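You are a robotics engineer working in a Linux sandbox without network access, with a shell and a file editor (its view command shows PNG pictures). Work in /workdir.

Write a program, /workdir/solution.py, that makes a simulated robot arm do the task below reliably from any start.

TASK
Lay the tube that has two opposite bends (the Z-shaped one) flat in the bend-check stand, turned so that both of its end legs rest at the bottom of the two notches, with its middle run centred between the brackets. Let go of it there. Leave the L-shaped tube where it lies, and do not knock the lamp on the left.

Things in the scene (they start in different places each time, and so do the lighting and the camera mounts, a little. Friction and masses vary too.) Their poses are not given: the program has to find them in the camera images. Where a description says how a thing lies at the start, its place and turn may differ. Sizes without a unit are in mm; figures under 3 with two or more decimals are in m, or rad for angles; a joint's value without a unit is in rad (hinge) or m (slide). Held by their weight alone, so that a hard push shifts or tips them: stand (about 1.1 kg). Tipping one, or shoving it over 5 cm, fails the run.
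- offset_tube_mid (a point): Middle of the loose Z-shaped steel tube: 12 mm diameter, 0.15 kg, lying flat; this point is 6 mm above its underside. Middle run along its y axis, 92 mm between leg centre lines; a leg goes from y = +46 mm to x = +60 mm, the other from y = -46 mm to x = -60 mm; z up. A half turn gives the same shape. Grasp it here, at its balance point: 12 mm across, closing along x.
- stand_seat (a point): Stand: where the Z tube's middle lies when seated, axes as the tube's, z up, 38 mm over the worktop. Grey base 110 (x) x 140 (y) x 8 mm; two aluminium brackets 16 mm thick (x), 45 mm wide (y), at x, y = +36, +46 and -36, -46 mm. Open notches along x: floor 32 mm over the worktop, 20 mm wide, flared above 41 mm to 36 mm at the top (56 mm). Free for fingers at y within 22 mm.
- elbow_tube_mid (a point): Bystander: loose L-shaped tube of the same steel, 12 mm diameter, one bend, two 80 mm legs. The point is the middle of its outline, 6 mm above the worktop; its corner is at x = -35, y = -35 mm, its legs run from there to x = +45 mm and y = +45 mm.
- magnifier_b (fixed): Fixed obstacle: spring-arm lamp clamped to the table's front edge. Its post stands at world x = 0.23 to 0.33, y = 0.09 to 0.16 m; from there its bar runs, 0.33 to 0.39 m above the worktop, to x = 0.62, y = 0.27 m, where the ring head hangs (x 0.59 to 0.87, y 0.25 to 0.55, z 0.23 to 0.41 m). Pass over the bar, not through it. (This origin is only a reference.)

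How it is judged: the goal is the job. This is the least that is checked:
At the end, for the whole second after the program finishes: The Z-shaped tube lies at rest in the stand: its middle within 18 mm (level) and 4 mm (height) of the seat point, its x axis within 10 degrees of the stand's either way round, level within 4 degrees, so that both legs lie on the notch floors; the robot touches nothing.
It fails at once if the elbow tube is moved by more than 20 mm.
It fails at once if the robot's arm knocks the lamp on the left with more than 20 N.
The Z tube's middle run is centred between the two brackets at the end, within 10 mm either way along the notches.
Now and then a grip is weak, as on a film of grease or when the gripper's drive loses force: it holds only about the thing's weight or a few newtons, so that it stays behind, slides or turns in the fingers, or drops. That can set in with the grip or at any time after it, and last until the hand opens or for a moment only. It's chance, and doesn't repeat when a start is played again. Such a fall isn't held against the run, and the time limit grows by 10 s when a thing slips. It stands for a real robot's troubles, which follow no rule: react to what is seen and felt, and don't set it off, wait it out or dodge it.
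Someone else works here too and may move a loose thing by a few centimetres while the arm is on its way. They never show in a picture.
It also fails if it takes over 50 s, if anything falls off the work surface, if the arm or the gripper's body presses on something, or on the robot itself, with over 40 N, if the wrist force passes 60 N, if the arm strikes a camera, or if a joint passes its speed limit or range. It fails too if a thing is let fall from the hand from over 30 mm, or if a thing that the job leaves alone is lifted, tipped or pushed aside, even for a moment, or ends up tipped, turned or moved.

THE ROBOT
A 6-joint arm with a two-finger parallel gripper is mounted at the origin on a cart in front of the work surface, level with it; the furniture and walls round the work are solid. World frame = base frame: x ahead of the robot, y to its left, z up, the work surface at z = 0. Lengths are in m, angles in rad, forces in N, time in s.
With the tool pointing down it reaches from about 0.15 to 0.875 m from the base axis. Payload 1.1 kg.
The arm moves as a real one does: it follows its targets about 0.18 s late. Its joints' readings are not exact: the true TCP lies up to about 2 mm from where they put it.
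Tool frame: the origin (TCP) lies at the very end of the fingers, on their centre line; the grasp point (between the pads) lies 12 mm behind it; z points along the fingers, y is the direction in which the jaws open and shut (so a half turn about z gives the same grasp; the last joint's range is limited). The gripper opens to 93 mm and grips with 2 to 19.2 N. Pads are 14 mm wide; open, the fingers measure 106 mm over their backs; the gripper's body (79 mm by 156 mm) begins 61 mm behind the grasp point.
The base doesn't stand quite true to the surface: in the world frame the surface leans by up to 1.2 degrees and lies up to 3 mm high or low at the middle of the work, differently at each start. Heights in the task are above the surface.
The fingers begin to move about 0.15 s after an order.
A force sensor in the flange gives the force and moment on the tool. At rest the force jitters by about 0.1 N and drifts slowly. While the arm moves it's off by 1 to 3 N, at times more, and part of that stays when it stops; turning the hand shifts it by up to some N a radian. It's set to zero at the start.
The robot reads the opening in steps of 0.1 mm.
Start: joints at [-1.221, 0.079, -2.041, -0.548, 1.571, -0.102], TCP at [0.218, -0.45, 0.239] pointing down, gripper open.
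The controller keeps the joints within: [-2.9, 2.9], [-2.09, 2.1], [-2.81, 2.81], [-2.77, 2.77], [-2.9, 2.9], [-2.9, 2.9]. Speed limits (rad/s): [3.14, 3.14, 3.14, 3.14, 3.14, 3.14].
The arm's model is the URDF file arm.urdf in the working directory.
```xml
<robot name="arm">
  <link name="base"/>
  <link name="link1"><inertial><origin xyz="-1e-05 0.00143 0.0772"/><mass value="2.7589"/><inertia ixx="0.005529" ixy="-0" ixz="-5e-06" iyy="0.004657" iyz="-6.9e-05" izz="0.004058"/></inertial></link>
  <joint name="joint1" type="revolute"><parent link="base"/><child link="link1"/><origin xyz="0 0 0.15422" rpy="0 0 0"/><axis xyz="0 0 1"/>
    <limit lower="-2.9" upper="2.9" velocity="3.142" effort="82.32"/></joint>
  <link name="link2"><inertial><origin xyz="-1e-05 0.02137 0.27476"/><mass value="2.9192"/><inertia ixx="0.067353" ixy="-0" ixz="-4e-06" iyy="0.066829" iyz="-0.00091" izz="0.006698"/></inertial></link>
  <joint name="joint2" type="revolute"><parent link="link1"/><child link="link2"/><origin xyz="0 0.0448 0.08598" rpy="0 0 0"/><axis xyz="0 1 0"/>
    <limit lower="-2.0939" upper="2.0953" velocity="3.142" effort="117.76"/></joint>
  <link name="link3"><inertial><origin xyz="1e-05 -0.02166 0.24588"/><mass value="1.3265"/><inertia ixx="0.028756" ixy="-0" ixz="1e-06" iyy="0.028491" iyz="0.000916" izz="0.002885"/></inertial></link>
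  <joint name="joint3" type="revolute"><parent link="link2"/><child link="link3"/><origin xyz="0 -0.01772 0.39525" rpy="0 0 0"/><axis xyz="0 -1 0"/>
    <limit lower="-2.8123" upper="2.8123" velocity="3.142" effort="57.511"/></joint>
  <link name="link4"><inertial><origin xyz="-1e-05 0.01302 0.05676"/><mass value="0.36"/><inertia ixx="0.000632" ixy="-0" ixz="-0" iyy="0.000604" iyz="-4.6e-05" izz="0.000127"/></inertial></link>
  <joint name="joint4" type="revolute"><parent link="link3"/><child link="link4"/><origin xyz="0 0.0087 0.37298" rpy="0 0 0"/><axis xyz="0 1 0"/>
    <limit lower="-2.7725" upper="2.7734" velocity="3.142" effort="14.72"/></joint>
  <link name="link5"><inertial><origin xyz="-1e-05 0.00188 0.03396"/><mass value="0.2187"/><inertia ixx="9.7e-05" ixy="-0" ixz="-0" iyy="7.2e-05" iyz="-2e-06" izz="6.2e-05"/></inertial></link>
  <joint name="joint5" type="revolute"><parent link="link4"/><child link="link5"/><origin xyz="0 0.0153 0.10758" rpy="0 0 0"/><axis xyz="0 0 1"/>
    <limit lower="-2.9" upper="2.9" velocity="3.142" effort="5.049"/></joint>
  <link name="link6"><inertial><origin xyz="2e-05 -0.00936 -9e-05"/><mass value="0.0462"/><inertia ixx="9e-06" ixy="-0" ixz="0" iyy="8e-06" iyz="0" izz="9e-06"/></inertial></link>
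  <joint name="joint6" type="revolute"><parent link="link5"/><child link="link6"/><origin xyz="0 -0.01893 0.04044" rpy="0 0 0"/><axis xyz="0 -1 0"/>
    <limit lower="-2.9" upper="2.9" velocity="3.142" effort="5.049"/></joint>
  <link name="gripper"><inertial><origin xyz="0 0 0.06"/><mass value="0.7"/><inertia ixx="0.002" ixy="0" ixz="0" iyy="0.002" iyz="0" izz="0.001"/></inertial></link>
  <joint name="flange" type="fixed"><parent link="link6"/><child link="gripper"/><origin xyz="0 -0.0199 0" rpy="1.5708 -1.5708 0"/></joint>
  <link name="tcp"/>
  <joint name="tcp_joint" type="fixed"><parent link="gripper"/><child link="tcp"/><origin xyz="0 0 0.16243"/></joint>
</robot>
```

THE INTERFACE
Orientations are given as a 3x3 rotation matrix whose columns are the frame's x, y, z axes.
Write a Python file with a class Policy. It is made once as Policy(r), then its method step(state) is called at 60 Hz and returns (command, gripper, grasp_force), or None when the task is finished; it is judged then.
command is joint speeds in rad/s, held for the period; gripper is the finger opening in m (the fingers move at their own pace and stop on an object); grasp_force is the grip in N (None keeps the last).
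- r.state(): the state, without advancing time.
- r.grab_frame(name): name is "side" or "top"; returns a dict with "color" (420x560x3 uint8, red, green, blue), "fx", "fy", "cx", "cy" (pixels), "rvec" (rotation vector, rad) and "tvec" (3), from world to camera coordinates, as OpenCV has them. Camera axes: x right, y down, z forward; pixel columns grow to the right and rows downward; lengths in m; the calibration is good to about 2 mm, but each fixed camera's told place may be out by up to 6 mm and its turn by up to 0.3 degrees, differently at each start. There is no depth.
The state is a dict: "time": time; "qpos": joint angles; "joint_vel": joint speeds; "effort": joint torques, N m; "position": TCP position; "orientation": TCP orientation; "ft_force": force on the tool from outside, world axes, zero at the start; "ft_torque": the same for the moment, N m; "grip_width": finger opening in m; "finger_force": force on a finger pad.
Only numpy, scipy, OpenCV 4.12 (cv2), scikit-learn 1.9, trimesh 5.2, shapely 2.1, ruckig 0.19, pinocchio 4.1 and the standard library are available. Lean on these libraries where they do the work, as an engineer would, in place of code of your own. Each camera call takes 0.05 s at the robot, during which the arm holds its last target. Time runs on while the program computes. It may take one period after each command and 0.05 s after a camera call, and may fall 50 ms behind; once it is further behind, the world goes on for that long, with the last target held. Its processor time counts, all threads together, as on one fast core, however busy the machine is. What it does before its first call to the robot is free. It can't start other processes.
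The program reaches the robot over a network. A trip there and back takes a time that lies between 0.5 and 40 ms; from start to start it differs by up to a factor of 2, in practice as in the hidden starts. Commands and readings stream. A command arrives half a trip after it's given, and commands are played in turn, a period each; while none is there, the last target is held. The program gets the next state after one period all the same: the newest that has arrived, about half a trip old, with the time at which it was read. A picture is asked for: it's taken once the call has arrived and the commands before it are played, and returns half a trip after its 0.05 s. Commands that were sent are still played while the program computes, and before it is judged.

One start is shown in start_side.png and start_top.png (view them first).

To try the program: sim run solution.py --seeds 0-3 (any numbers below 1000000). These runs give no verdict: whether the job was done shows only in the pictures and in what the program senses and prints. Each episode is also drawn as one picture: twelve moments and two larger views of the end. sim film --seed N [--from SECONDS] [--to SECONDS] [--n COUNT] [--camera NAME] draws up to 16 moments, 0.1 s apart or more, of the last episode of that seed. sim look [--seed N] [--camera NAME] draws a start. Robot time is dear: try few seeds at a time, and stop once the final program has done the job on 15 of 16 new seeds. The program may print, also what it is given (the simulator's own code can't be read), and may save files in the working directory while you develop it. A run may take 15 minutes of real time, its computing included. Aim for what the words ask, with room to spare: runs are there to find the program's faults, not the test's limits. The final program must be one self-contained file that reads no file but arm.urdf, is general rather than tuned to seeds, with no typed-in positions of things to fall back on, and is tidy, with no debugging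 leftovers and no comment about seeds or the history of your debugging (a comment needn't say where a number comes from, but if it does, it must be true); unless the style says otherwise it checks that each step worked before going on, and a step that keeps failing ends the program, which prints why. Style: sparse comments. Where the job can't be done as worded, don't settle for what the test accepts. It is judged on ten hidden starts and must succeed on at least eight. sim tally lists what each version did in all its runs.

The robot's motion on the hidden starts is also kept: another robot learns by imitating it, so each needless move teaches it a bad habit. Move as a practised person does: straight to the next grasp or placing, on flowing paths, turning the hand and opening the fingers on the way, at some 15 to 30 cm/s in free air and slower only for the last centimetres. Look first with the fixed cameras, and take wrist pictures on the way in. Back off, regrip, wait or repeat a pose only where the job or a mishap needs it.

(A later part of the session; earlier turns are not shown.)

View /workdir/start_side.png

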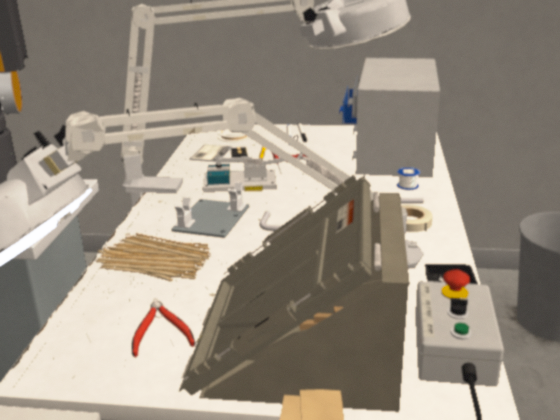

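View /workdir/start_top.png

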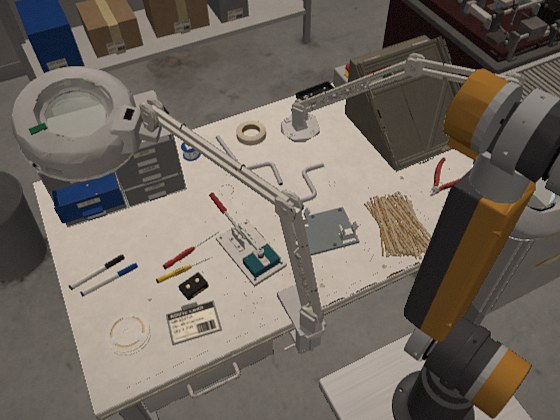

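```bash
cd /workdir && wc -l solution.py && sed -n 1,560p solution.py
```

```bash
cd /workdir && sed -n 561,1200p solution.py
```

```bash
cd /workdir && cat dev.sh inj1.py devtail.py fin.py ed.py; sim tally
```

```text
1221 solution.py
"""Lay the Z-shaped tube in the bend-check stand.

Poses are (x, y, z, yaw, pitch, roll). The hand's pose is that of the TCP, with
zero angles for fingers straight down and closing along world y.
"""
import copy
from collections import deque
from itertools import product

import cv2
import numpy as np
import pinocchio as pin
import shapely
from scipy import fft
from scipy.interpolate import BSpline
from scipy.optimize import differential_evolution, least_squares
from scipy.spatial import ConvexHull
from scipy.spatial.distance import cdist
from scipy.spatial.transform import Rotation

cv2.setNumThreads(1)

DT = 1 / 60
EXPOSURE = 0.05
LAG = 0.18
CRUISE, ACCEL, CREEP = 0.28, 0.7, 0.014
LOWERING = 0.045
TURN_RADIUS = 0.18
OPEN, NARROW, GRIP = 0.036, 0.023, 19.0
MARGIN = 0.025
ATTEMPTS = 4

TUBE_R = 0.006
SEAT_Z = 0.038
PLATE = np.array(list(product((-0.055, 0.055), (-0.07, 0.07), (0, 0.008))))
BRACKET_HALF = np.array([0.008, 0.0225, 0.028])
BRACKET_AT = np.array([[0.036, 0.046, 0.028], [-0.036, -0.046, 0.028]])
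BRACKETS = BRACKET_AT[:, None] + BRACKET_HALF * list(product((-1, 1), repeat=3))
WORK_AREA = (0.33, 0.82, -0.30, 0.27)

# Fixed furniture, each piece the convex hull of its points grown by a radius.
LEFT_LAMP = [
    ([(0.308, 0.139, 0.357), (0.614, 0.263, 0.362)], 0.015),
    ([(0.255, 0.122, 0.06), (0.304, 0.142, 0.355)], 0.020),
    ([(0.302, 0.139, 0.362), (0.310, 0.143, 0.357)], 0.021),
]
FURNITURE = [
    ([(0.792, -0.140, 0.0), (0.792, -0.140, 0.08)], 0.024),  # right lamp
    ([(0.792 + 0.058 * np.cos(t), -0.14 + 0.058 * np.sin(t), z)
      for t in np.arange(8) * np.pi / 4 for z in (0, 0.01)], 0.0),
    ([(0.796, -0.137, 0.095), (0.581, -0.304, 0.312)], 0.012),
    ([(0.779, -0.150, 0.068), (0.568, -0.313, 0.282)], 0.012),
    ([(0.573, -0.310, 0.300), (0.413, -0.434, 0.305)], 0.028),
    ([(0.435, 0.149, 0.052), (0.632, 0.180, 0.059)], 0.008),  # toggle clamp
    ([(0.42, 0.146, 0.025), (0.52, 0.163, 0.025)], 0.03),
    ([(x, y, z) for x, y in ((0.553, 0.207), (0.566, 0.12), (0.408, 0.095), (0.395, 0.182))
      for z in (0, 0.012)], 0.0),
    ([(x, y, z) for x, z in ((0.53, 0), (0.53, 0.035), (0.755, 0.205), (0.79, 0.2), (0.79, 0))
      for y in (-0.288, -0.56)], 0.0),  # tool case
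    (list(product((0.735, 0.88), (0.218, 0.5), (0, 0.2))), 0.0),  # drawers
    ([(0.835, -0.04, 0.0), (0.835, 0.015, 0.0)], 0.035),  # tape roll
]
# Kept clear of as well: the whole of the left lamp, and the tool case's overhanging lid.
KEEP_OUT = [
    ([(0.257, 0.12, 0.03), (0.305, 0.135, 0.362)], 0.03),
    ([(0.30, 0.135, 0.36), (0.62, 0.27, 0.36)], 0.03),
    (list(product((0.59, 0.87), (0.25, 0.55), (0.23, 0.41))), 0.0),
    ([(x, y, z) for x, z in ((0.52, 0), (0.52, 0.065), (0.72, 0.215), (0.8, 0.215), (0.8, 0))
      for y in (-0.274, -0.56)], 0.0),
]
OVER_RIGHT_LAMP = [(0.25, -0.32, 0.335), (0.39, -0.17, 0.26)]

# Robot capsules: (joint, end, end, radius), and the hand's in the tool frame.
ARM_CAPSULES = [
    (2, (0, 0.021, 0.08), (0, 0.021, 0.31), 0.052),
    (2, (0, 0.06, 0.395), (0, -0.045, 0.395), 0.048),
    (2, (0, 0.075, 0.35), (0, 0.04, 0.35), 0.028),
    (3, (0, -0.022, 0.06), (0, -0.022, 0.33), 0.038),
    (4, (0, 0.015, 0), (0, -0.06, 0), 0.038),
    (4, (0, 0.015, 0.03), (0, 0.015, 0.11), 0.025),
    (6, (0, 0.035, 0), (0, -0.02, 0), 0.023),
]
HAND_CAPSULES = [
    *[((0, -0.055, z), (0, 0.055, z), 0.025) for z in (-0.098, -0.118, -0.138)],
    *[((x, -0.07, -0.081), (x, 0.07, -0.081), 0.008) for x in (-0.014, 0.014)],
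    *[((x, y, -0.095), (x, y, -0.15), 0.009) for x in (-0.013, 0.013) for y in (-0.07, 0.07)],
    ((-0.03, 0, -0.085), (-0.046, 0, -0.085), 0.02),
]
# The orange wrist cap in link 5, a disc with a tab; it shows a little larger than this in pictures.
CAP_PARTS = [
    np.array([(0.0171 * np.cos(t), y, 0.0404 + 0.0171 * np.sin(t))
              for t in np.arange(16) * np.pi / 8 for y in (0.0212, 0.0338)]),
    np.array(list(product((-0.003, 0.003), (0.0214, 0.0337), (0.0064, 0.03)))),
]
CAP_BLOOM = 1.18
DOWN = np.diag([1.0, -1.0, -1.0])


class Failure(Exception):
    pass


def se3(pose):
    return pin.SE3(pin.rpy.rpyToMatrix(*pose[:2:-1]), np.array(pose[:3], float))


def as_pose(frame):
    return np.r_[frame.translation, pin.rpy.matrixToRpy(frame.rotation)[::-1]]


def placed(points, pose):
    return points @ pin.rpy.rpyToMatrix(*pose[:2:-1]).T + pose[:3]


def raised(pose, dz, dx=0.0, dy=0.0):
    return pose + (dx, dy, dz, 0, 0, 0)


def level(pose):
    return pose * (1, 1, 1, 1, 0, 0)


def wrapped(angle, period=2 * np.pi):
    return (angle + period / 2) % period - period / 2


def unit(vectors):
    return vectors / np.linalg.norm(vectors, axis=-1, keepdims=True)


def arc_length(points):
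    return np.r_[0, np.cumsum(np.linalg.norm(np.diff(points, axis=0), axis=1))]


def interpolate(at, knots, points):
    return np.stack([np.interp(at, knots, column) for column in points.T], -1)


def centre_line(*corners, bend=0.015):
    corners = np.array([(x, y, 0.0) for x, y in corners])
    points = [corners[0]]
    for before, corner, after in zip(corners, corners[1:], corners[2:]):
        a, b = unit(before - corner), unit(after - corner)
        points += [corner + bend * (a * (1 - np.sin(t)) + b * (1 - np.cos(t)))
                   for t in np.linspace(0, np.pi / 2, 6)]
    points = np.array(points + [corners[-1]])
    s = arc_length(points)
    return interpolate(np.linspace(0.002, s[-1] - 0.002, int(s[-1] / 0.004)), s, points)


Z_TUBE = centre_line((-0.06, -0.046), (0, -0.046), (0, 0.046), (0.06, 0.046))
L_TUBE = centre_line((0.045, -0.035), (-0.035, -0.035), (-0.035, 0.045))
STRAIGHT_TUBE = centre_line((-0.068, 0), (0.068, 0))


def tube_balls(pose):
    return np.c_[placed(Z_TUBE, pose), np.full(len(Z_TUBE), TUBE_R)]


def spheres(a, b, radius):
    count = 2 + int(np.linalg.norm(np.subtract(a, b)) / (1.2 * radius))
    return np.c_[np.linspace(a, b, count), np.full(count, radius)]


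def disc(size):
    return cv2.getStructuringElement(cv2.MORPH_ELLIPSE, (size, size))


class Arm:
    def __init__(self):
        self.model = pin.buildModelFromUrdf("arm.urdf")
        self.data = self.model.createData()
        self.tcp = self.model.getFrameId("tcp")
        self.links = [(joint, spheres(*capsule)) for joint, *capsule in ARM_CAPSULES]
        self.hand = np.vstack([spheres(*capsule) for capsule in HAND_CAPSULES])
        self.finger = spheres((0, 0.004, -0.006), (0, 0.007, -0.07), 0.008)

    def tool(self, q):
        pin.framesForwardKinematics(self.model, self.data, q)
        return self.data.oMf[self.tcp]

    def pose(self, q):
        tool = self.tool(q)
        pose = as_pose(pin.SE3(tool.rotation @ DOWN, tool.translation))
        pose[3] = q[0] - q[5] + wrapped(pose[3] - q[0] + q[5])
        return pose

    @staticmethod
    def guess(pose):
        bearing = np.arctan2(pose[1], pose[0])
        return np.array([bearing, 0.4, -1.7, -0.5, np.pi / 2, bearing - pose[3]])

    def solve(self, pose, q):
        goal = se3(pose)
        for _ in range(30):
            tool = self.tool(q)
            error = np.r_[goal.translation - tool.translation,
                          pin.log3(goal.rotation @ DOWN @ tool.rotation.T)]
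            if np.abs(error).max() < 1e-5:
                return q
            jacobian = pin.computeFrameJacobian(self.model, self.data, q, self.tcp,
                                                pin.LOCAL_WORLD_ALIGNED)
            step = np.linalg.solve(jacobian, error)
            q = q + step / max(1, np.abs(step).max() / 0.5)
        return None

    def cap(self, q):
        self.tool(q)
        link = self.data.oMi[5]
        return [part @ link.rotation.T + link.translation for part in CAP_PARTS]

    def body(self, q, width):
        """Rows of (x, y, z, radius) that cover the robot."""
        finger = self.finger + (0, width / 2, 0, 0)
        parts = [(self.tool(q), np.vstack([self.hand, finger, finger * (1, -1, 1, 1)]))]
        parts += [(self.data.oMi[joint], balls) for joint, balls in self.links]
        return np.vstack([np.c_[balls[:, :3] @ frame.rotation.T + frame.translation, balls[:, 3]]
                          for frame, balls in parts])


# ---------------------------------------------------------------- seeing

TABLE_CONTRAST = 0.07
TRUST = {"top": 1.0, "side": 0.4}
STAND_SPREAD = np.array([0.01, 0.01, 0.004, 0.1, 0.003, 0.003])
FLAT_SPREAD = np.array([0.01, 0.01, 0.001, 0.1, 0.003, 0.003])
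SEATED_SPREAD = np.array([0.01, 0.002, 0.004, 0.05, 0.03, 0.03])
TILTED_SPREAD = np.array([0.01, 0.01, 0.005, 0.1, 0.1, 0.1])
EDGE_STEPS = np.arange(-7, 6.1, 0.5)


class Camera:
    """A fixed camera, its told pose corrected by sightings of the wrist cap."""

    def __init__(self, name, frame):
        self.name = name
        self.shape = frame["color"].shape[:2]
        self.rotation = cv2.Rodrigues(np.asarray(frame["rvec"], float))[0]
        self.translation = np.asarray(frame["tvec"], float)
        self.position = -self.translation @ self.rotation
        self.focal = np.array([frame["fx"], frame["fy"]])
        self.centre = np.array([frame["cx"], frame["cy"]])
        self.shift, self.weight = np.zeros(2), 0.0
        x0, x1, y0, y1 = WORK_AREA
        table = self.project(np.array(list(product(np.arange(x0, x1, 0.012),
                                                   np.arange(y0, y1, 0.012), [0.0]))))
        self.blocked = self.mask(FURNITURE, 4)
        self.table = table.round().astype(int)[self.sample(self.blocked, table, 1) == 0]
        rows, columns = np.indices(self.shape)
        self.basis = np.dstack([np.ones(self.shape), columns / 500, rows / 500]).astype(np.float32)

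    def project(self, points):
        local = points @ self.rotation.T + self.translation
        return local[..., :2] / local[..., 2:] * self.focal + self.centre + self.shift

    def scale(self, points):
        return self.focal[0] / (points @ self.rotation[2] + self.translation[2])

    @staticmethod
    def sample(image, pixels, outside=0):
        flat = pixels.reshape(-1, pixels.shape[-2], 2).astype(np.float32)
        values = cv2.remap(image, flat, None, cv2.INTER_LINEAR, borderValue=outside)
        return values.reshape(pixels.shape[:-1])

    def mask(self, pieces, margin):
        mask = np.zeros(self.shape, np.uint8)
        turn = np.linspace(0, 2 * np.pi, 16, endpoint=False)
        ring = np.c_[np.cos(turn), np.sin(turn)]
        for points, radius in pieces:
            points = np.array(points, float)
            size = radius * self.scale(points) + margin
            rim = self.project(points)[:, None] + size[:, None, None] * ring
            hull = cv2.convexHull((rim.reshape(-1, 2) * 8).astype(np.int32))
            cv2.fillConvexPoly(mask, hull, 1, shift=3)
        return mask

    def mask_left_lamp(self, contrast):
        """The lamp crosses the tubes, so its outline is matched to the picture."""
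        solid = cv2.morphologyEx(np.clip(contrast / 0.1, 0, 1), cv2.MORPH_CLOSE, disc(7))

        def best_offset(pieces, around, reach):
            body = self.mask(pieces, 0)
            rim = 2.0 * body - cv2.erode(body, disc(5)) - cv2.dilate(body, disc(5))
            rows, columns = np.argwhere(rim)[::5].T
            offsets = around + np.array(list(product(range(-reach, reach + 1), repeat=2)))
            under = solid.take((rows + offsets[:, :1]) * self.shape[1] + columns + offsets[:, 1:], mode="clip")
            return offsets[(under @ rim[rows, columns]).argmax()]

        whole = best_offset(LEFT_LAMP, 0, 8)
        for pieces in (LEFT_LAMP[:1], LEFT_LAMP[1:]):
            self.blocked |= np.roll(self.mask(pieces, 1), best_offset(pieces, whole, 2), (0, 1))

    def calibrate(self, ratio, cap, weight):
        outline = shapely.union_all([shapely.MultiPoint(self.project(part)).convex_hull for part in cap])
        expected = np.array(outline.centroid.coords[0])
        red, green, blue = cv2.split(cv2.getRectSubPix(ratio, (61, 61), tuple(expected.round())))
        warmth = red - blue
        orange = warmth / (red + 0.06) * (np.abs(green - blue - 0.52 * warmth) < 0.25 * warmth)
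        if (orange > 0.45).sum() < 50:
            return
        blobs = (orange > 0.47 * np.median(orange[orange > 0.45])).astype(np.uint8)
        _, _, stats, centres = cv2.connectedComponentsWithStats(cv2.morphologyEx(blobs, cv2.MORPH_OPEN, disc(3)))
        area = CAP_BLOOM * outline.area
        for blob, centre in zip(stats[1:], centres[1:]):
            error = centre - 30 + expected.round() - expected
            if abs(blob[cv2.CC_STAT_AREA] / area - 1) < 0.15 and np.linalg.norm(error) < 11:
                self.weight += weight
                self.shift = self.shift + error * weight / self.weight
                return


class View:
    """One picture, as contrast against the bare worktop."""

    def __init__(self, camera, color):
        self.camera = camera
        u, v = camera.table.T
        samples, basis = color[v, u].astype(np.float32), camera.basis[v, u]
        level = samples.sum(1)
        bare = np.abs(level / np.percentile(level, 75) - 1) < 0.06
        for _ in range(2):
            light = np.linalg.lstsq(basis[bare], samples[bare], rcond=None)[0]
            bare = np.abs(samples / (basis @ light) - 1).max(1) < 0.04
        self.ratio = color / cv2.transform(camera.basis, light.T)
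        self.contrast = self.departure(np.ones_like(self.ratio))
        self.covered = np.zeros(camera.shape, np.uint8)
        self.blocked = camera.blocked
        self.slivers_count = False

    def cover(self, balls, margin):
        """Marks what lies behind the spheres as unseen."""
        sizes = balls[:, 3] * self.camera.scale(balls[:, :3]) + margin
        for (x, y), size in zip(self.camera.project(balls[:, :3]), sizes):
            cv2.circle(self.covered, (round(x), round(y)), round(size), 1, -1)

    @property
    def hidden(self):
        return self.blocked | self.covered

    def departure(self, ratio):
        red, green, blue = cv2.split(cv2.absdiff(self.ratio, ratio))
        return np.maximum(np.maximum(red, green), blue)

    def changes(self, earlier):
        """The same picture with contrast only where it differs from all the earlier ones."""
        view = copy.copy(self)
        least = np.full_like(self.contrast, np.inf)
        for old in earlier:
            change = cv2.GaussianBlur(self.departure(old.ratio), (3, 3), 0.6)
            np.minimum(least, change, out=least, where=old.covered == 0)
        known = np.isfinite(least)
        view.contrast = np.where(known, least, self.contrast)
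        view.blocked = self.blocked & ~(known & (least > TABLE_CONTRAST))
        view.slivers_count = True
        return view

    def vacated(self, points, unknown=0):
        """How many of the points are plainly seen to be bare worktop."""
        pixels = self.camera.project(points)
        nearby = pixels[:, None] + [(0, 0), (1, 0), (-1, 0), (0, 1), (0, -1)]
        bare = self.camera.sample(self.contrast, nearby, 1).max(1) < TABLE_CONTRAST
        return int((bare & (self.camera.sample(self.hidden | unknown, pixels, 1) == 0)).sum())

    def evidence(self, unknown=0):
        """+1 on thin things, -1 on background, 0 where it can't be told."""
        clear = 1 - (self.hidden | unknown)
        thing = np.clip((self.contrast / TABLE_CONTRAST - 1) * 2, -1, 1)
        solid = (thing > 0).astype(np.uint8) & clear
        wide = cv2.morphologyEx(solid, cv2.MORPH_OPEN, disc(11 if self.camera.name == "top" else 15))
        return thing * clear * (1 - cv2.dilate(wide, disc(3)))

    def edges(self, pixels, normals, reach):
        """Distance along each outward normal to where the background begins, NaN if unseen."""
        rays = pixels[:, None] + EDGE_STEPS[:, None] * normals[:, None]
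        profile = self.camera.sample(self.contrast, rays)
        hidden = self.camera.sample(self.hidden, rays, 1) > 0
        solid = (profile > TABLE_CONTRAST) | hidden
        found = np.full(len(pixels), np.nan)
        ends = solid[:, 1:-3] & solid[:, :-4] & ~(solid[:, 2:-2] | solid[:, 3:-1] | solid[:, 4:])
        depth = 4 if self.camera.name == "top" else 7
        for i in np.flatnonzero(ends.any(1)):
            choices = np.flatnonzero(ends[i]) + 1
            last = choices[np.abs(EDGE_STEPS[choices]).argmin()]
            first = max(last - depth, 0)
            while self.slivers_count and first < last - 1 and hidden[i, first:last + 1].any():
                first += 1
            if hidden[i, first:last + 1].any():
                continue
            half = profile[i, first:last + 1].max() / 2
            k = np.flatnonzero(profile[i, :last + 2] >= half)[-1]
            drop = max(profile[i, k] - profile[i, k + 1], 1e-6)
            found[i] = EDGE_STEPS[k] + 0.5 * min((profile[i, k] - half) / drop, 1)
        return np.where(np.abs(found) <= reach, found, np.nan)


def tube_outline(camera, pose):
    """Model points, their outward normals in the picture, and the edge's distance in pixels."""
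    world = placed(Z_TUBE, pose)
    normals = unit(np.gradient(camera.project(world), axis=0))[:, ::-1] * (1, -1)
    return np.vstack([Z_TUBE] * 2), np.vstack([normals, -normals]), np.tile(TUBE_R * camera.scale(world), 2)


def bracket_mask(camera, stand):
    return camera.mask([(placed(bracket, stand), 0) for bracket in BRACKETS], 3)


def stand_outline(camera, pose):
    corners = camera.project(placed(PLATE, pose))
    hull = cv2.convexHull(corners.astype(np.float32), returnPoints=False)[:, 0]
    points, normals = [], []
    for a, b in zip(hull, np.roll(hull, -1)):
        count = int(np.linalg.norm(PLATE[a] - PLATE[b]) / 0.005)
        points += list(np.linspace(PLATE[a], PLATE[b], count)[1:-1])
        normals += [unit(corners[b] - corners[a])[::-1] * (1, -1)] * max(count - 2, 0)
    points, normals = np.array(points), np.array(normals)
    free = camera.sample(bracket_mask(camera, pose), camera.project(placed(points, pose))) == 0
    return points[free], normals[free], np.zeros(free.sum())


def fit_outline(outline, prior, spread, views, reaches=(4, 2.5, 1.5)):
    """Refine a pose on silhouette edges. Returns it with the number of edges that agree."""
    step = np.zeros(6)
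    for reach in reaches:
        pose, matches = prior + step * spread, []
        for view in views:
            points, normals, radii = outline(view.camera, pose)
            centres = view.camera.project(placed(points, pose))
            found = view.edges(centres + radii[:, None] * normals, normals, reach)
            ok = ~np.isnan(found)
            matches.append((view.camera, points[ok], normals[ok], ((centres * normals).sum(1) + found)[ok]))

        def residuals(x):
            misses = [(camera.project(placed(points, prior + x * spread)) * normals).sum(1) - target
                      for camera, points, normals, target in matches]
            return np.concatenate(misses + [x])

        fit = least_squares(residuals, step, loss="soft_l1", f_scale=0.6, xtol=1e-2, ftol=1e-2)
        step = fit.x
    return prior + step * spread, int((np.abs(fit.fun[:-6]) < 1).sum())


def recalibrated(points, pose, prior, spread, cameras):
    """The pose that the corrected cameras see where the uncorrected ones saw this one."""
    seen = [camera.project(placed(points, pose)) - camera.shift for camera in cameras]

    def residuals(x):
        moved = placed(points, prior + x * spread)
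        return np.concatenate([(c.project(moved) - old).ravel() for c, old in zip(cameras, seen)] + [0.3 * x])

    return prior + least_squares(residuals, np.zeros(6), method="lm", xtol=1e-2).x * spread


class Matcher:
    """Slides flat shapes over a plan view of the worktop at every turn."""

    CELL, HALF, TURNS = 0.003, 32, 90

    def __init__(self):
        x0, x1, y0, y1 = WORK_AREA
        self.grid = np.stack(np.meshgrid(np.arange(x0, x1, self.CELL), np.arange(y0, y1, self.CELL),
                                         [0.0], indexing="ij"), -1)[:, :, 0]
        self.size = [fft.next_fast_len(n + self.HALF, real=True) for n in self.grid.shape[:2]]
        self.scratch = np.ones((self.TURNS, *self.grid.shape[:2]), np.float32)
        axis = np.arange(-self.HALF, self.HALF + 1) * self.CELL
        self.cells = np.array(list(product(axis, axis, [0.0])))
        self.stand = self.spectra(self.plate_kernel, np.pi)
        self.tubes = [(line, self.spectra(self.tube_kernel(line), period)) for line, period in
                      ((Z_TUBE, np.pi), (L_TUBE, 2 * np.pi), (STRAIGHT_TUBE, np.pi))]

    @staticmethod
    def plate_kernel(points):
        outside = (np.abs(points[:, :2]) - PLATE[-1, :2]).max(1)
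        return np.select([outside < -0.009, outside < 0, outside < 0.009], [0.7, 1, -0.4], 0)

    def tube_kernel(self, line):
        area = 2 * 0.0045 / self.CELL ** 2
        return lambda points: np.clip((0.006 - cdist(points, line).min(1)) / 0.003, 0, 1) / area

    def spectra(self, kernel, period):
        turns = np.arange(0, period - 1e-6, 2 * np.pi / self.TURNS)
        kernels = [kernel(placed(self.cells, np.array([0, 0, 0, -turn, 0, 0]))) for turn in turns]
        kernels = np.array(kernels, np.float32).reshape(len(turns), 2 * self.HALF + 1, -1)
        return turns, fft.rfft2(kernels[:, ::-1, ::-1], self.size)

    def plan_view(self, camera, image, z):
        return camera.sample(image.astype(np.float32), camera.project(self.grid + (0, 0, z)))

    def peaks(self, plan, spectra, z, count, apart=3, near=None):
        turns, kernels = spectra
        rows, columns = plan.shape
        spectrum = fft.rfft2(plan.astype(np.float32), self.size)
        scores = self.scratch[:len(turns)]
        for score, kernel in zip(scores, kernels):
            score[:] = fft.irfft2(kernel * spectrum, self.size)[self.HALF:, self.HALF:][:rows, :columns]
        if near is not None:
            scores -= 0.25 * np.linalg.norm(self.grid[..., :2] - near[:2], axis=2)
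            scores -= 0.03 * np.abs(wrapped(turns - near[3], np.pi))[:, None, None]
        best = scores.reshape(len(turns), -1).max(1)
        found = []
        for _ in range(count):
            k = best.argmax()
            i, j = np.unravel_index(scores[k].argmax(), plan.shape)
            found.append((best[k], np.r_[self.grid[i, j, :2], z, turns[k], 0, 0]))
            for turn in np.arange(k - apart, k + apart + 1) % len(turns):
                scores[turn, max(i - apart, 0):i + apart + 1, max(j - apart, 0):j + apart + 1] = -np.inf
                best[turn] = scores[turn].max()
        return found

    def find_stand(self, views, z):
        plan = 0
        for view in views:
            red, green, blue = cv2.split(view.ratio)
            plate = (green < 0.82) & (green > 0.3) & (blue > 0.98 * red) & (red > 0.7 * green)
            votes = (plate - np.float32(3) * (view.contrast < TABLE_CONTRAST)) * (1 - view.hidden)
            trust = 1 if view.camera.weight else TRUST[view.camera.name]
            plan = plan + trust * self.plan_view(view.camera, votes, z + 0.006)
        fits = [fit_outline(stand_outline, pose, STAND_SPREAD, views, (5, 2.5))
                for _, pose in self.peaks(plan, self.stand, z, 2, apart=9)]
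        return level(max(fits, key=lambda fit: fit[1])[0])

    def find_tube(self, views, stand, near=None):
        """The Z pose that, with the other two tubes, explains most; and its length in sight."""
        z = stand[2] + TUBE_R
        plan = 0
        for view in views:
            covered = view.camera.mask([(placed(part, stand), 0) for part in (PLATE, *BRACKETS)], 3)
            seen = self.plan_view(view.camera, view.evidence(covered), z)
            plan = plan + seen * (1 - np.abs(plan)) * TRUST[view.camera.name]
        kinds = []
        for line, spectra in self.tubes:
            peaks = self.peaks(plan, spectra, z, 20, near=near if line is Z_TUBE else None)
            kinds.append([(score, pose, placed(line[::2], pose)) for score, pose in peaks])

        def clash(these, those):
            return np.array([[(cdist(a[2], b[2]).min(1) < 0.008).sum() for b in those] for a in these])

        zs, ls, straights = kinds
        z_score, l_score, s_score = (np.array([c[0] for c in kind]) for kind in kinds)
        with_l = np.pad(l_score - 0.025 - 0.03 * clash(zs, ls), ((0, 0), (0, 1)))
        with_s = np.pad(s_score - 0.025 - 0.03 * clash(zs, straights), ((0, 0), (0, 1)))
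        between = np.pad(0.03 * clash(ls, straights), (0, 1))
        total = z_score + (with_l[:, :, None] + with_s[:, None] - between).max((1, 2))
        score, pose, _ = zs[total.argmax()]
        return pose, score


class Support:
    """How well the pictures bear out Z poses at any tilt, 1 per camera at best."""

    def __init__(self, views):
        self.maps = [(view.camera, cv2.GaussianBlur(view.evidence(), (0, 0), 1.5)) for view in views]

    @staticmethod
    def points(poses):
        axes = Rotation.from_euler("ZYX", poses[:, 3:]).as_matrix()
        return poses[:, None, :3] + Z_TUBE[::2] @ axes.transpose(0, 2, 1)

    def __call__(self, poses):
        points = self.points(np.asarray(poses))
        return sum(camera.sample(votes, camera.project(points)).mean(-1) for camera, votes in self.maps)
```

```text

    def search(self, middle, span, table):
        def cost(poses):
            sunk = table + 0.003 - self.points(poses.T)[..., 2].min(1)
            return 50 * np.maximum(sunk, 0) - self(poses.T)

        results = [differential_evolution(cost, np.c_[middle - span, middle + span], popsize=25, maxiter=90,
                                          strategy="randtobest1bin", recombination=0.9, vectorized=True,
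                                          updating="deferred", polish=False, rng=seed) for seed in range(3)]
        return min(results, key=lambda result: result.fun).x


# ---------------------------------------------------------------- planning


class Path:
    """A smooth curve drawn towards its control poses, run with eased speed."""

    def __init__(self, controls, end_speed=0.0):
        degree = min(3, len(controls) - 1)
        knots = np.r_[[0] * degree, np.linspace(0, 1, len(controls) - degree + 1), [1] * degree]
        self.poses = BSpline(knots, np.array(controls), degree)(np.linspace(0, 1, 300))
        self.s = arc_length(self.poses * np.repeat([1, TURN_RADIUS], 3))
        self.end_speed = end_speed
        self.done = self.speed = 0.0
        self.braking = False

    @property
    def left(self):
        return self.s[-1] - self.done

    def at(self, s):
        return interpolate(s, self.s, self.poses)

    def advance(self):
        wanted = min(CRUISE, np.sqrt(self.end_speed ** 2 + 1.5 * ACCEL * self.left))
        if self.end_speed:
            wanted = min(wanted, self.end_speed + 4.5 * self.left)
        if self.braking:
            wanted = 0
        self.speed += np.clip(wanted - self.speed, -2 * ACCEL * DT, ACCEL * DT)
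        self.done = min(self.done + self.speed * DT, self.s[-1])
        return self.at(self.done)


def hull_distance(corners):
    """Distance to a segment, or a lower bound of the distance to a convex solid."""
    if len(corners) > 2:
        faces = np.unique(ConvexHull(corners).equations.round(5), axis=0)
        return lambda points: (faces[:, :3] @ points.T + faces[:, 3:]).max(0)
    start, span = corners[0], corners[1] - corners[0]

    def distance(points):
        along = np.clip((points - start) @ span / (span @ span), 0, 1)
        return np.linalg.norm(points - start - along[:, None] * span, axis=1)

    return distance


class Planner:
    CELL = 0.005
    LOW, HIGH = np.array([0.1, -0.5, -0.01]), np.array([0.9, 0.4, 0.55])

    def __init__(self, arm):
        self.arm = arm
        xs, ys, zs = (np.arange(a, b, self.CELL) for a, b in zip(self.LOW, self.HIGH))
        sheet = np.array(list(product([0.0], ys, zs)))
        self.field = np.full((len(xs), len(ys), len(zs)), np.inf, np.float32)
        for points, radius in FURNITURE + KEEP_OUT:
            distance = hull_distance(np.array(points, float))
            for x, layer in zip(xs, self.field):
                np.minimum(layer, distance(sheet + (x, 0, 0)).reshape(layer.shape) - radius, out=layer)

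    def crowding(self, poses, stand, held=None, limit=np.inf):
        """How far robot and load intrude on the margin round obstacles; inf if out of reach."""
        q = self.arm.guess(poses[0])
        to_stand, total = se3(stand), 0.0
        for pose in poses:
            q = self.arm.solve(pose, q)
            if q is None or (np.abs(q) > self.arm.model.upperPositionLimit - 0.12).any():
                return np.inf
            balls = self.arm.body(q, OPEN if held is None else 2 * TUBE_R)
            if held is not None:
                balls = np.vstack([balls, tube_balls(as_pose(se3(pose) * held))])
            local = (balls[:, :3] - to_stand.translation) @ to_stand.rotation
            beyond = np.maximum(np.abs(local[:, None] - BRACKET_AT) - BRACKET_HALF, 0)
            brackets = 2 * (np.linalg.norm(beyond, axis=2).min(1) - balls[:, 3])
            gap = min((self.room(balls[:, :3]) - balls[:, 3]).min(), brackets.min())
            total += max(1 - gap / MARGIN, 0) ** 2
            if total > limit:
                break
        return total

    def room(self, points):
        cells = ((points - self.LOW) / self.CELL).round().astype(int)
        return self.field[tuple(np.clip(cells, 0, np.array(self.field.shape) - 1).T)]

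    @staticmethod
    def finger_on_plate(hand, stand):
        tips = np.array(list(product((-0.008, 0.008), (-OPEN / 2 - 0.008, OPEN / 2 + 0.008), [0.0])))
        local = placed(tips, as_pose(se3(stand).inverse() * se3(hand)))
        return (np.abs(local) < PLATE[-1]).all(1).any()

    def cap_in_view(self, camera, q, spare):
        cap = self.arm.cap(q)[0].mean(0)
        pixel, border = camera.project(cap), (0.022 + spare) * camera.scale(cap)
        if (pixel < border).any() or (pixel > np.array(camera.shape[::-1]) - border).any():
            return False
        ray = cap + np.arange(0.06, 0.6, 0.01)[:, None] * unit(camera.position - cap)
        balls = self.arm.body(q, OPEN)
        return min(self.room(ray).min(), (cdist(ray, balls[:, :3]) - balls[:, 3]).min()) > 0.008 + spare

    def sighting(self, camera, path, wanted):
        """Where on the path, as near as can be to the wanted distance from its end, to see the cap."""
        for left in sorted(np.arange(0.04, min(path.s[-1], 0.4), 0.015), key=lambda d: abs(d - wanted)):
            pose = path.at(path.s[-1] - left - LAG * CRUISE)
            q = self.arm.solve(pose, self.arm.guess(pose))
            if q is not None and self.cap_in_view(camera, q, 0.018):
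                return left
        return wanted

    def best_path(self, options, stand, held=None, skip=(0.0, 0.0), end_speed=0.0):
        best = (np.inf, None)
        for rank, controls in enumerate(options):
            if best[0] <= 0.01 * rank:
                break
            path = Path(controls, end_speed)
            along = np.arange(skip[0], path.s[-1] - skip[1], 0.02)[::-1 if held is None else 1]
            cost = self.crowding(path.at(along), stand, held, best[0] - 0.01 * rank) if len(along) else 0.0
            if cost + 0.01 * rank < best[0]:
                best = (cost + 0.01 * rank, path)
        if best[1] is None:
            raise Failure("no path within the arm's reach")
        return best[1]

    def seating(self, hand, held, stand):
        """Cost and hand pose for the better of the two ways round to lay the tube."""
        options = []
        for turn in (0, np.pi):
            seat = np.r_[stand[:2], stand[2] + SEAT_Z, stand[3] + turn, 0, 0]
            pose = as_pose(se3(seat) * held.inverse())
            pose[3] = hand[3] + wrapped(pose[3] - hand[3])
            crowding = self.crowding([pose, raised(pose, 0.05)], stand)
            options.append((crowding + 0.03 * abs(pose[3] - hand[3]), pose))
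        return min(options, key=lambda option: option[0])

    def grip_for(self, hand, tube, stand):
        """Half turn and lean of the hand that keep it clear at both ends of the job."""
        best = (np.inf, None)
        for (lean, roll), turn in product(LEANS, (0, np.pi)):
            cost = lean_cost((lean, roll))
            if best[0] <= cost:
                break
            pose = grasp_pose(tube, (turn, lean, roll), hand[3])
            if tip_drop(pose, 2 * TUBE_R) > 0.0046:
                continue
            cost += 0.015 * abs(pose[3] - hand[3])
            cost += self.crowding([backed(pose, dz) for dz in (0, 0.02, 0.04)], stand, limit=best[0] - cost)
            if cost < best[0]:
                cost += self.seating(pose, se3(pose).inverse() * se3(tube), stand)[0]
            if cost < best[0]:
                best = (cost, (turn, lean, roll))
        if best[1] is None:
            raise Failure("the tube is out of reach")
        return best[1]

    def reach(self, hand, goal, stand):
        lead, skip = [hand], 0.0
        if hand[1] < OVER_RIGHT_LAMP[0][1]:
            lead.append(raised(hand, 0.075))
            lead += [np.r_[point, hand[3:] + share * (goal[3:] - hand[3:])]
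                     for point, share in zip(OVER_RIGHT_LAMP, (0.1, 0.7))]
            skip = 0.25
        drop = min(lead[-1][2] - goal[2], 0.15)
        options = [lead + [raised(backed(goal, min(0.06, 0.6 * drop)), share * drop - min(0.06, 0.6 * drop), dx, dy),
                           backed(goal, min(0.045, 0.6 * drop)), backed(goal, min(0.02, 0.3 * drop)), goal]
                   for dx, dy in sidesteps() for share in (0.85, 0.5)]
        return self.best_path(options, stand, skip=(skip, 0.0), end_speed=CREEP)

    def carry(self, hand, goal, stand, held):
        """From the grasp to just above the notches."""
        options = []
        for (dx, dy), rise in product(sidesteps(), (0.085, 0.03)):
            level = max(goal[2] + 0.035, hand[2] + 0.04)
            away = raised(hand, min(rise, level - hand[2]), dx, dy)
            between = np.r_[(away[:2] + goal[:2]) / 2, level, 0.3 * hand[3:] + 0.7 * goal[3:]]
            options.append([hand, raised(hand, 0.025), away, between,
                            np.r_[goal[:2], level, goal[3:]], raised(goal, 0.012), goal])
        return self.best_path(options, stand, held, skip=(0.015, 0.01), end_speed=LOWERING)

    def withdraw(self, hand, height, stand):
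        options = [[hand, raised(hand, min(0.03, height / 2)), raised(hand, height, dx, dy)]
                   for dx, dy in sidesteps()]
        return self.best_path(options, stand)


def sidesteps():
    turns = np.radians([180, 135, 90, 225, 270, 45])
    return [(0.0, 0.0)] + [(r * np.cos(t), r * np.sin(t)) for r in (0.045, 0.09) for t in turns]


def backed(hand, dz):
    """The hand drawn up by dz along its fingers, as far as they lean along the tube."""
    return raised(hand, dz, *dz * np.tan(hand[4]) * np.array([np.cos(hand[3]), np.sin(hand[3])]))


def lean_cost(angles):
    return 0.5 * abs(angles[0]) + 1.8 * abs(angles[1])


LEANS = sorted(product(np.radians([0, 10, -10, 18, -18, 26, -26, 34, -34]), np.radians([0, 7, -7, 12, -12])),
               key=lean_cost)


def tip_drop(hand, width):
    """How far the lowest fingertip corner lies below the TCP."""
    return 0.007 * abs(np.sin(hand[4])) + (width / 2 + 0.005) * abs(np.sin(hand[5]))


def grasp_pose(tube, grip, near_yaw, width=2 * TUBE_R):
    """The hand on the middle run, its fingertips level with the tube's underside."""
    turn, lean, roll = grip
    run = se3(tube).rotation[:, 1] * np.cos(turn)
    yaw = near_yaw + wrapped(np.arctan2(run[1], run[0]) - near_yaw)
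    pose = np.r_[tube[:3], yaw, lean, roll]
    pose[:3] -= se3(pose).rotation[:, 2] * (TUBE_R - tip_drop(pose, 2 * TUBE_R))
    return raised(pose, tip_drop(pose, width) - tip_drop(pose, 2 * TUBE_R))


# ---------------------------------------------------------------- acting

PLATE_FACE = np.array(list(product(np.linspace(-0.047, 0.047, 9), np.linspace(-0.062, 0.062, 11), [0.008])))
HOVER = 0.004
LOOKOUT = 0.17


class Mishap(Exception):
    pass


class Policy:
    def __init__(self, r):
        self.robot = r
        self.arm = Arm()
        self.planner = Planner(self.arm)
        self.matcher = Matcher()
        self.cameras = {}
        self.forces = deque(maxlen=14)
        self.job = self.run()

    def step(self, state):
        self.state = state
        self.forces.append(np.array(state["ft_force"]))
        try:
            return next(self.job, None)
        except Failure as failure:
            print(f"Stopped: {failure}.")
            return None

    def report(self, text):
        print(f"{self.state['time']:.1f} s: {text}")

    def run(self):
        self.q = np.array(self.state["qpos"])
        self.hand = self.arm.pose(self.q)
        self.width = self.state["grip_width"]
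        self.survey()
        for _ in range(ATTEMPTS):
            try:
                yield from self.approach()
                yield from self.grasp()
                yield from self.place()
                yield from self.withdraw(0.1)
                if self.seen_in_stand(self.look_both()):
                    self.report("the tube lies in the stand")
                    return
                self.report("the tube is not seen seated")
            except Mishap as mishap:
                self.report(mishap)
            if (yield from self.find_again()):
                self.report("the tube lies in the stand")
                return
        raise Failure(f"the tube is not in the stand after {ATTEMPTS} attempts")

    # -- looking

    def look(self, name):
        frame = self.robot.grab_frame(name)
        state = self.robot.state()
        q = state["qpos"] - EXPOSURE * np.array(state["joint_vel"])
        if name not in self.cameras:
            self.cameras[name] = Camera(name, frame)
        camera = self.cameras[name]
        view = View(camera, frame["color"])
        cap = self.arm.cap(q)
        if self.planner.cap_in_view(camera, q, 0.0):
            speed = np.linalg.norm(self.arm.cap(state["qpos"])[0][0] - cap[0][0]) / EXPOSURE
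            camera.calibrate(view.ratio, cap, 1 / (1 + (speed / 0.2) ** 2))
        view.cover(self.arm.body(q, state["grip_width"]), 3 if camera.weight else 6)
        return view

    def look_both(self):
        return [self.look("top"), self.look("side")]

    def survey(self):
        views = self.look_both()
        top = views[0]
        top.camera.mask_left_lamp(top.contrast)
        self.backgrounds, self.felt, self.cramped = [], None, False
        self.stand_views = views
        self.stand = self.matcher.find_stand(views, 0.0)
        self.tube, in_sight = self.matcher.find_tube([top], self.stand)
        if in_sight < 0.02:
            raise Failure("the Z tube is not to be seen")
        self.tube_views, self.flat, self.lifted = views, True, False
        self.fit_tube()

    def remember(self, views, tube):
        """Keeps pictures as the scene without the Z tube, to tell later where it has gone."""
        for view in views:
            background = copy.copy(view)
            background.covered = view.covered.copy()
            background.cover(tube_balls(tube), 4)
            self.backgrounds.append(background)

    def changes(self, views):
        return [view.changes([old for old in self.backgrounds if old.camera is view.camera]) for view in views]

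    def worktop(self, pose):
        """Its height under a pose, from the stand and from where it has been felt."""
        known = np.array([self.stand[:3]] + ([] if self.felt is None else [self.felt]))
        return np.average(known[:, 2], weights=1 / (0.001 + cdist(known[:, :2], [pose[:2]])[:, 0] ** 2))

    def fit_tube(self, table=None):
        views = [view for view in self.tube_views if view.camera.name == "top" or view.camera.weight]
        prior, spread = self.tube.copy(), TILTED_SPREAD
        if self.flat:
            prior[2] = (self.worktop(prior) if table is None else table) + TUBE_R
            spread = FLAT_SPREAD
        self.tube, edges = fit_outline(tube_outline, prior, spread, views, (5, 2.5, 1.5))
        if table is not None:
            self.tube[2] = prior[2]
        return edges

    def fit_stand(self, settled=True):
        """The worktop's height is left free only until it has been measured."""
        spread = STAND_SPREAD.copy()
        if settled:
            spread[2] = 0.0003
        stand, edges = fit_outline(stand_outline, self.stand, spread, self.stand_views)
        if edges < 20:
            raise Failure("the stand is not to be seen")
        self.stand = level(stand)

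    def stand_moved(self, views):
        face = placed(PLATE_FACE, self.stand)
        return sum(view.vacated(face, bracket_mask(view.camera, self.stand)) for view in views) >= 4

    def follow_stand(self, views, settled=True):
        self.stand_views = views
        table = self.stand[2]
        self.stand = self.matcher.find_stand(views, table)
        if settled:
            self.stand[2] = table
        self.fit_stand(settled)

    def seen_in_stand(self, views):
        self.stand_views = views
        self.fit_stand()
        fresh = self.changes(views)
        support = Support(fresh)
        along = np.arange(-0.03, 0.031, 0.002)[:, None] * se3(self.stand).rotation[:, 0]
        seats = raised(self.stand, SEAT_Z) + np.pad(along, ((0, 0), (0, 3)))
        seat = seats[support(seats).argmax()]
        self.tube, edges = fit_outline(tube_outline, seat, SEATED_SPREAD, fresh)
        return edges >= 25 and support([self.tube])[0] > 0.15 and self.seated()

    def seated(self):
        x, y, z, yaw, pitch, roll = as_pose(se3(self.stand).inverse() * se3(self.tube))
        return (abs(x) < 0.007 and abs(y) < 0.009 and abs(z - SEAT_Z) < 0.006
                and abs(wrapped(yaw, np.pi)) < 0.14 and max(abs(pitch), abs(roll)) < 0.11)

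    def find_again(self):
        """Finds the tube after a mishap, flat or askew; True if it lies seated."""
        self.width = OPEN
        around = self.tube
        near_stand = self.lifted and np.linalg.norm(around[:2] - self.stand[:2]) < 0.18
        for high in (False, True):
            if high:
                yield from self.withdraw(LOOKOUT)
                yield from self.hold(0.15)
            views = self.look_both()
            if self.stand_moved(views):
                self.follow_stand(views)
            fresh = self.changes(views)
            tube, in_sight = self.matcher.find_tube(fresh, self.stand, around)
            line, top = placed(Z_TUBE, tube), fresh[0]
            behind_robot = top.camera.sample(top.covered, top.camera.project(line)).mean()
            clear = top.vacated(line) < 4 and (in_sight > 0.11 or (behind_robot < 0.1 and not near_stand))
            if clear:
                break
        self.flat = True
        if near_stand and not clear:
            if self.seen_in_stand(views):
                return True
            support = Support(fresh)
            middle = np.r_[around[:2], self.stand[2] + 0.036, around[3], 0, 0]
            tilted = support.search(middle, (0.07, 0.07, 0.032, 1.0, 0.9, 0.8), self.stand[2])
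            flat_fit, tilted_fit = support([tube, tilted])
            if tilted_fit > max(flat_fit, 0.1) + 0.15:
                tube, self.flat = tilted, False
        if self.flat and in_sight < -0.01:
            raise Failure("the Z tube is not to be seen")
        self.tube, self.tube_views = tube, fresh
        if self.fit_tube() < 6:
            raise Failure("too little of the Z tube is to be seen")
        return self.seated()

    # -- moving

    def move(self, pose):
        q = self.arm.solve(pose, self.q)
        if q is None:
            raise Failure("a pose is out of reach")
        speeds = (q - self.q) / DT
        speeds /= max(1, np.abs(speeds).max() / 2.6)
        self.q, self.hand = self.q + speeds * DT, pose
        return speeds, self.width, GRIP

    def hold(self, seconds):
        for _ in range(round(seconds / DT)):
            yield self.move(self.hand)

    def start(self, path):
        self.path = path
        self.trim, self.trim_stage, self.trim_goal = np.zeros((3, 6))

    def aim(self, goal):
        """Bends the rest of the path to a corrected goal."""
        self.trim_goal = goal - self.path.poses[-1]

    def advance(self):
        self.trim_stage = self.trim_stage + 0.25 * (self.trim_goal - self.trim_stage)
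        self.trim = self.trim + 0.25 * (self.trim_stage - self.trim)
        return self.move(self.path.advance() + self.trim)

    def follow(self, left=0.0, loaded=False):
        while self.path.left > left:
            if loaded and not self.holding():
                yield from self.brake()
                raise self.slipped()
            yield self.advance()

    def brake(self):
        self.path.braking = True
        while self.path.speed > 0 and self.path.left > 0:
            yield self.advance()

    def measured(self):
        return self.arm.pose(np.array(self.state["qpos"]))

    def push(self, base):
        return np.mean(list(self.forces)[-2:], axis=0) - base

    def glide(self, pose, ticks):
        start = self.hand
        for share in np.sin(np.linspace(0, np.pi / 2, ticks + 1)[1:]):
            yield self.move(start + share * (pose - start))

    def feel_down(self, floor):
        """Creeps down as far as the floor; returns the TCP's height at a touch, if any."""
        base = np.median(self.forces, axis=0)
        while self.hand[2] > floor:
            yield self.move(raised(self.hand, -CREEP * DT))
            if self.push(base)[2] > 2.5:
                return (yield from self.ease_off())
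        return None

    def ease_off(self):
        touch = self.measured()[2]
        yield from self.glide(raised(self.hand, touch + 0.0004 - self.hand[2]), 3)
        return touch

    def withdraw(self, height):
        rise = self.stand[2] + height - self.hand[2]
        if rise > 0.01:
            self.start(self.planner.withdraw(self.hand, rise, self.stand))
            yield from self.follow()

    # -- the job

    def grasp_goal(self):
        return grasp_pose(self.tube, self.grip, self.hand[3], self.width)

    def approach(self):
        """Brings the open fingers round the tube, correcting from pictures on the way."""
        self.grip = self.planner.grip_for(self.hand, self.tube, self.stand)
        first = not self.backgrounds
        if not first:
            yield from self.withdraw(self.tube[2] - self.stand[2] + 0.045)
        self.width = OPEN
        if not first and (self.cramped or self.planner.finger_on_plate(self.grasp_goal(), self.stand)):
            self.width = NARROW
        self.start(self.planner.reach(self.hand, raised(self.grasp_goal(), HOVER), self.stand))
        if first:
            yield from self.calibrate_on_the_way()
            goal = raised(self.grasp_goal(), HOVER)
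            if self.planner.crowding([goal, backed(goal, 0.02)], self.stand) > 0.9:
                yield from self.brake()
                return (yield from self.approach())
            self.aim(goal)
        yield from self.follow(0.02)
        yield from self.expect_tube(self.look("top"))
        yield from self.follow()

    def calibrate_on_the_way(self):
        stops = [(self.planner.sighting(self.cameras[name], self.path, wanted), name)
                 for name, wanted in (("top", 0.115), ("side", 0.07))]
        views = {}
        for left, name in sorted(stops, reverse=True):
            yield from self.follow(left)
            views[name] = self.look(name)
        self.stand = level(recalibrated(PLATE, self.stand, self.stand, STAND_SPREAD, list(self.cameras.values())))
        yield self.advance()
        prior = np.r_[self.tube[:2], self.stand[2] + TUBE_R, self.tube[3:]]
        self.tube = recalibrated(Z_TUBE[::8], self.tube, prior, FLAT_SPREAD, [self.cameras["top"]])
        yield self.advance()
        self.fit_tube()
        yield self.advance()
        self.remember(self.tube_views, self.tube)
        yield from self.expect_tube(views["top"])

    def expect_tube(self, view):
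        if view.vacated(placed(Z_TUBE, self.tube)) >= 4:
            yield from self.brake()
            raise Mishap("the tube has been moved")

    def grasp(self):
        underside = self.hand[2] - HOVER
        touch = yield from self.feel_down(underside - (0.015 if self.flat else 0.005))
        if touch is not None and touch > underside + (0.009 if self.felt is None else 0.0055):
            self.cramped = True
            yield from self.withdraw(self.hand[2] - self.stand[2] + 0.04)
            raise Mishap("the fingers came down on something")
        if self.flat:
            if touch is None:
                raise Failure("no worktop was felt under the tube")
            self.felt = np.r_[self.hand[:2], touch - tip_drop(self.hand, self.width)]
            self.fit_tube(self.felt[2])
            shift = (self.grasp_goal() - self.hand)[:2]
            yield from self.glide(raised(self.hand, 0, *shift), 1 + int(np.linalg.norm(shift) / (0.03 * DT)))
            if abs(self.hand[5]) > 0.01:
                # A hand that leans sideways can go deeper once its fingers are nearly shut.
                self.width = 0.016
                yield from self.hold(0.35)
                yield from self.feel_down(self.hand[2] - 0.008)

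        self.width = 0.0
        yield from self.hold(2 * DT)
        views = self.look_both()
        if self.stand_moved(views):
            self.follow_stand(views, self.lifted)
        elif not self.lifted:
            self.follow_stand(self.stand_views, settled=False)
        self.remember(views, self.tube)
        if not (yield from self.firm_grip()) and self.holding():
            self.report("the grip is weak")
            self.width = NARROW
            yield from self.hold(0.3)
            self.width = 0.0
            yield from self.hold(0.3)
            yield from self.firm_grip()
        if not self.holding():
            self.width = NARROW
            yield from self.hold(0.2)
            yield from self.withdraw(self.hand[2] - self.stand[2] + 0.04)
            raise Mishap("the grip missed the tube")
        self.held, self.lifted = self.centred_in_fingers(self.tube), True

    def firm_grip(self):
        for _ in range(25):
            if self.state["finger_force"] > 0.7 * GRIP and self.state["grip_width"] < 0.016:
                return True
            yield from self.hold(DT)
        return False

    def centred_in_fingers(self, tube):
        """The tube in the hand's frame once the pads have centred and squared it."""
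        held = se3(self.measured()).inverse() * se3(tube)
        run = held.rotation[:, 1]
        square = pin.Quaternion.FromTwoVectors(run, unit(run * (1, 0, 1))).matrix()
        return pin.SE3(square @ held.rotation, held.translation * (1, 0, 1))

    def holding(self):
        return 0.008 < self.state["grip_width"] < 0.016

    def slipped(self):
        self.tube = as_pose(se3(self.measured()) * self.held)
        return Mishap("the tube slipped from the fingers")

    def place(self):
        if not self.flat:
            self.start(self.planner.withdraw(self.hand, 0.06, self.stand))
            yield from self.follow(loaded=True)
            yield from self.look_at_load()
        for _ in range(ATTEMPTS):
            seat = self.planner.seating(self.hand, self.held, self.stand)[1]
            self.start(self.planner.carry(self.hand, raised(seat, 0.026), self.stand, self.held))
            yield from self.follow(0.025, loaded=True)
            view = self.look("side")
            view.cover(tube_balls(as_pose(se3(self.measured()) * self.held)), 10)
            if self.stand_moved([view]):
                yield from self.brake()
                self.report("the stand has been moved")
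            else:
                yield from self.follow(loaded=True)
                if -0.008 < (yield from self.lower_into_notches(seat)) < 0.012:
                    yield from self.release()
                    return
                self.report("the tube did not reach the notch floors")
                self.start(Path([self.hand, raised(seat, 0.06)]))
                yield from self.follow(loaded=True)
            yield from self.look_at_load()
        raise Failure("the tube does not go into the notches")

    def look_at_load(self):
        """Measures the stand, and the tube in the fingers, afresh."""
        yield from self.hold(0.25)
        views = self.look_both()
        self.follow_stand(views)
        expected = as_pose(se3(self.measured()) * self.held)
        fresh = self.changes(views)
        rough = Support(fresh).search(expected, (0.008, 0.008, 0.008, 0.25, 0.5, 0.5), self.stand[2])
        tube, edges = fit_outline(tube_outline, rough, TILTED_SPREAD, fresh)
        if edges >= 25:
            self.held = self.centred_in_fingers(tube)
        self.remember(views, tube)

    def lower_into_notches(self, seat):
        """Lowers until the legs bear, giving way to the flares; returns the height left."""
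```

```text
#!/bin/bash
# dev.sh seeds verb [extra]
cd /workdir; (cat solution.py; echo "VERB=${2:-1}"; cat devtail.py; [ -n "$3" ] && cat $3) > dev.py
sim run dev.py --seeds $1 > last.log; grep -v -e LOG -e 'drawn, pic' last.log | sed 's/(forces smoothed.*limit)//'
python - <<'P'
import re,os
t=open('/workdir/last.log').read()
for b in re.split(r'(?m)^(?=seed \d+:)',t):
    m=re.match(r'seed (\d+):',b);f=re.search(r'LOG (\S+)',b)
    if m and f: os.rename(f[1],f'/workdir/data/r{m[1]}.pkl')
P
SHARES=[0.0,0.3,0.5,0.62,0.75]
_P2=Policy
class Policy(_P2):
    done=False;until=-1
    def move(s,pose):
        v,w,f=super().move(pose)
        if not s.done and s.width==0 and getattr(s,'lifted',False) and s.path.end_speed==LOWERING:
            if not hasattr(s,'share'): s.share=SHARES[int(s.stand[0]*1e6)%len(SHARES)];print('inject at',s.share)
            if s.path.done>=s.share*s.path.s[-1]: s.done=True;s.until=s.state['time']+.2
        return v,(.018 if s.state['time']<s.until else w),f

import pickle, time as _t, os as _os
_Base=Policy
class _Rec:
    def __init__(s,r,L): s.r=r;s.L=L
    def grab_frame(s,n):
        f=s.r.grab_frame(n);s.L['frames'].append((n,f,s.r.state()));return f
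    def state(s): return s.r.state()
class Policy(_Base):
    def __init__(s,r):
        s.L=dict(frames=[],steps=[],ev=[]);super().__init__(_Rec(r,s.L));np.set_printoptions(precision=4,suppress=True,linewidth=200)
    def step(s,st):
        out=super().step(st);s.L['steps'].append((st,s.hand.copy(),s.width))
        if out is None:
            fn='/workdir/data/r_%d.pkl'%_t.time_ns();pickle.dump(s.L,open(fn,'wb'));print('LOG',fn)
        return out
    def note(s,k,v):
        s.L['ev'].append((k,len(s.L['frames']),np.array(v).copy(),{n:c.shift.copy() for n,c in s.cameras.items()}))
        if VERB: print('%.2f'%s.state['time'],k,v)
    def fit_tube(s,*a): r=super().fit_tube(*a);s.note('tube',s.tube);return r
    def fit_stand(s,*a,**k): super().fit_stand(*a,**k);s.note('stand',s.stand)
    def look(s,n):
        v=super().look(n);s.note('look '+n,np.r_[v.camera.shift,v.camera.weight]);return v
    def centred_in_fingers(s,t):
        h=super().centred_in_fingers(t);s.note('held',np.r_[as_pose(se3(s.measured()).inverse()*se3(t)),s.state['grip_width']]);return h
    def lower_into_notches(s,seat):
        r=yield from super().lower_into_notches(seat);print('above %.4f'%r,(s.hand-seat)[:2]);return r
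    def seated(s):
        r=super().seated();print('final',as_pose(se3(s.stand).inverse()*se3(s.tube)),r);return r
_fo=fit_outline
def fit_outline(o,*a,**k):
    r=_fo(o,*a,**k)
    if VERB: print('      edges',o.__name__,r[1])
    return r
import sys
from u import *
import solution as S
ims=[]
for a in sys.argv[1:]:
    s,*ix=a.split(':');L=pickle.load(open(f'data/r{s}.pkl','rb'));st=[e for e in L['ev'] if e[0]=='stand'][-1]
    for i in (map(int,ix) if ix else (-1,)):
        n,f,_=L['frames'][i];c=S.Camera(n,f);c.shift=st[3][n];p=c.project(st[2][:3]+[0,0,.025]);k=5
        im=cv2.resize(cv2.getRectSubPix(f['color'][...,::-1].copy(),(101,71),tuple(p.round())),None,fx=k,fy=k,interpolation=2)
        for u in c.project(S.placed(S.Z_TUBE[::4],S.raised(st[2],.038))):cv2.circle(im,tuple(((u-p.round()+[50.5,35.5])*k).astype(int)),1,(0,0,255),-1)
        cv2.putText(im,s,(5,22),0,.8,(0,0,255),2);ims.append(im)
cv2.imwrite('pics/a.png',mos(ims,4))
s=open('/workdir/solution.py').read()
def rep(a,b):
    global s
    assert s.count(a)==1,(s.count(a),a)
    s=s.replace(a,b)
def between(a,b,new):
    global s
    i=s.index(a);j=s.index(b,i) if b else len(s);s=s[:i]+new+s[j:]
def save(): open('/workdir/solution.py','w').write(s)
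version 1, grab.py: 33 runs, on seeds 0-31; peak wrist force 0 N, highest fall 0 mm, largest shift of a thing to be left alone 0 mm
version 2, explore.py: 1 runs, on seeds 4; peak wrist force 15 N, highest fall 0 mm, largest shift of a thing to be left alone 0 mm
version 3, dev.py: 3 runs, on seeds 4-6; peak wrist force 26 N, highest fall 0 mm, largest shift of a thing to be left alone 0 mm
version 4, dev.py: 5 runs, on seeds 0-3,30; peak wrist force 16 N, highest fall 2 mm, largest shift of a thing to be left alone 0 mm
version 5, dev.py: 3 runs, on seeds 2-3,30; peak wrist force 20 N, highest fall 0 mm, largest shift of a thing to be left alone 0 mm
version 6, dev.py: 9 runs, on seeds 6-14; peak wrist force 20 N, highest fall 24 mm, largest shift of a thing to be left alone 0 mm
version 7, dev.py: 12 runs, on seeds 2,11,14-22,30; peak wrist force 19 N, highest fall 0 mm, largest shift of a thing to be left alone 0 mm
version 8, dev.py: 1 runs, on seeds 20; peak wrist force 17 N, highest fall 0 mm, largest shift of a thing to be left alone 0 mm
version 9, dev.py: 7 runs, on seeds 23-29; peak wrist force 21 N, highest fall 62 mm, largest shift of a thing to be left alone 1 mm
The program as it stands hasn't run.
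```

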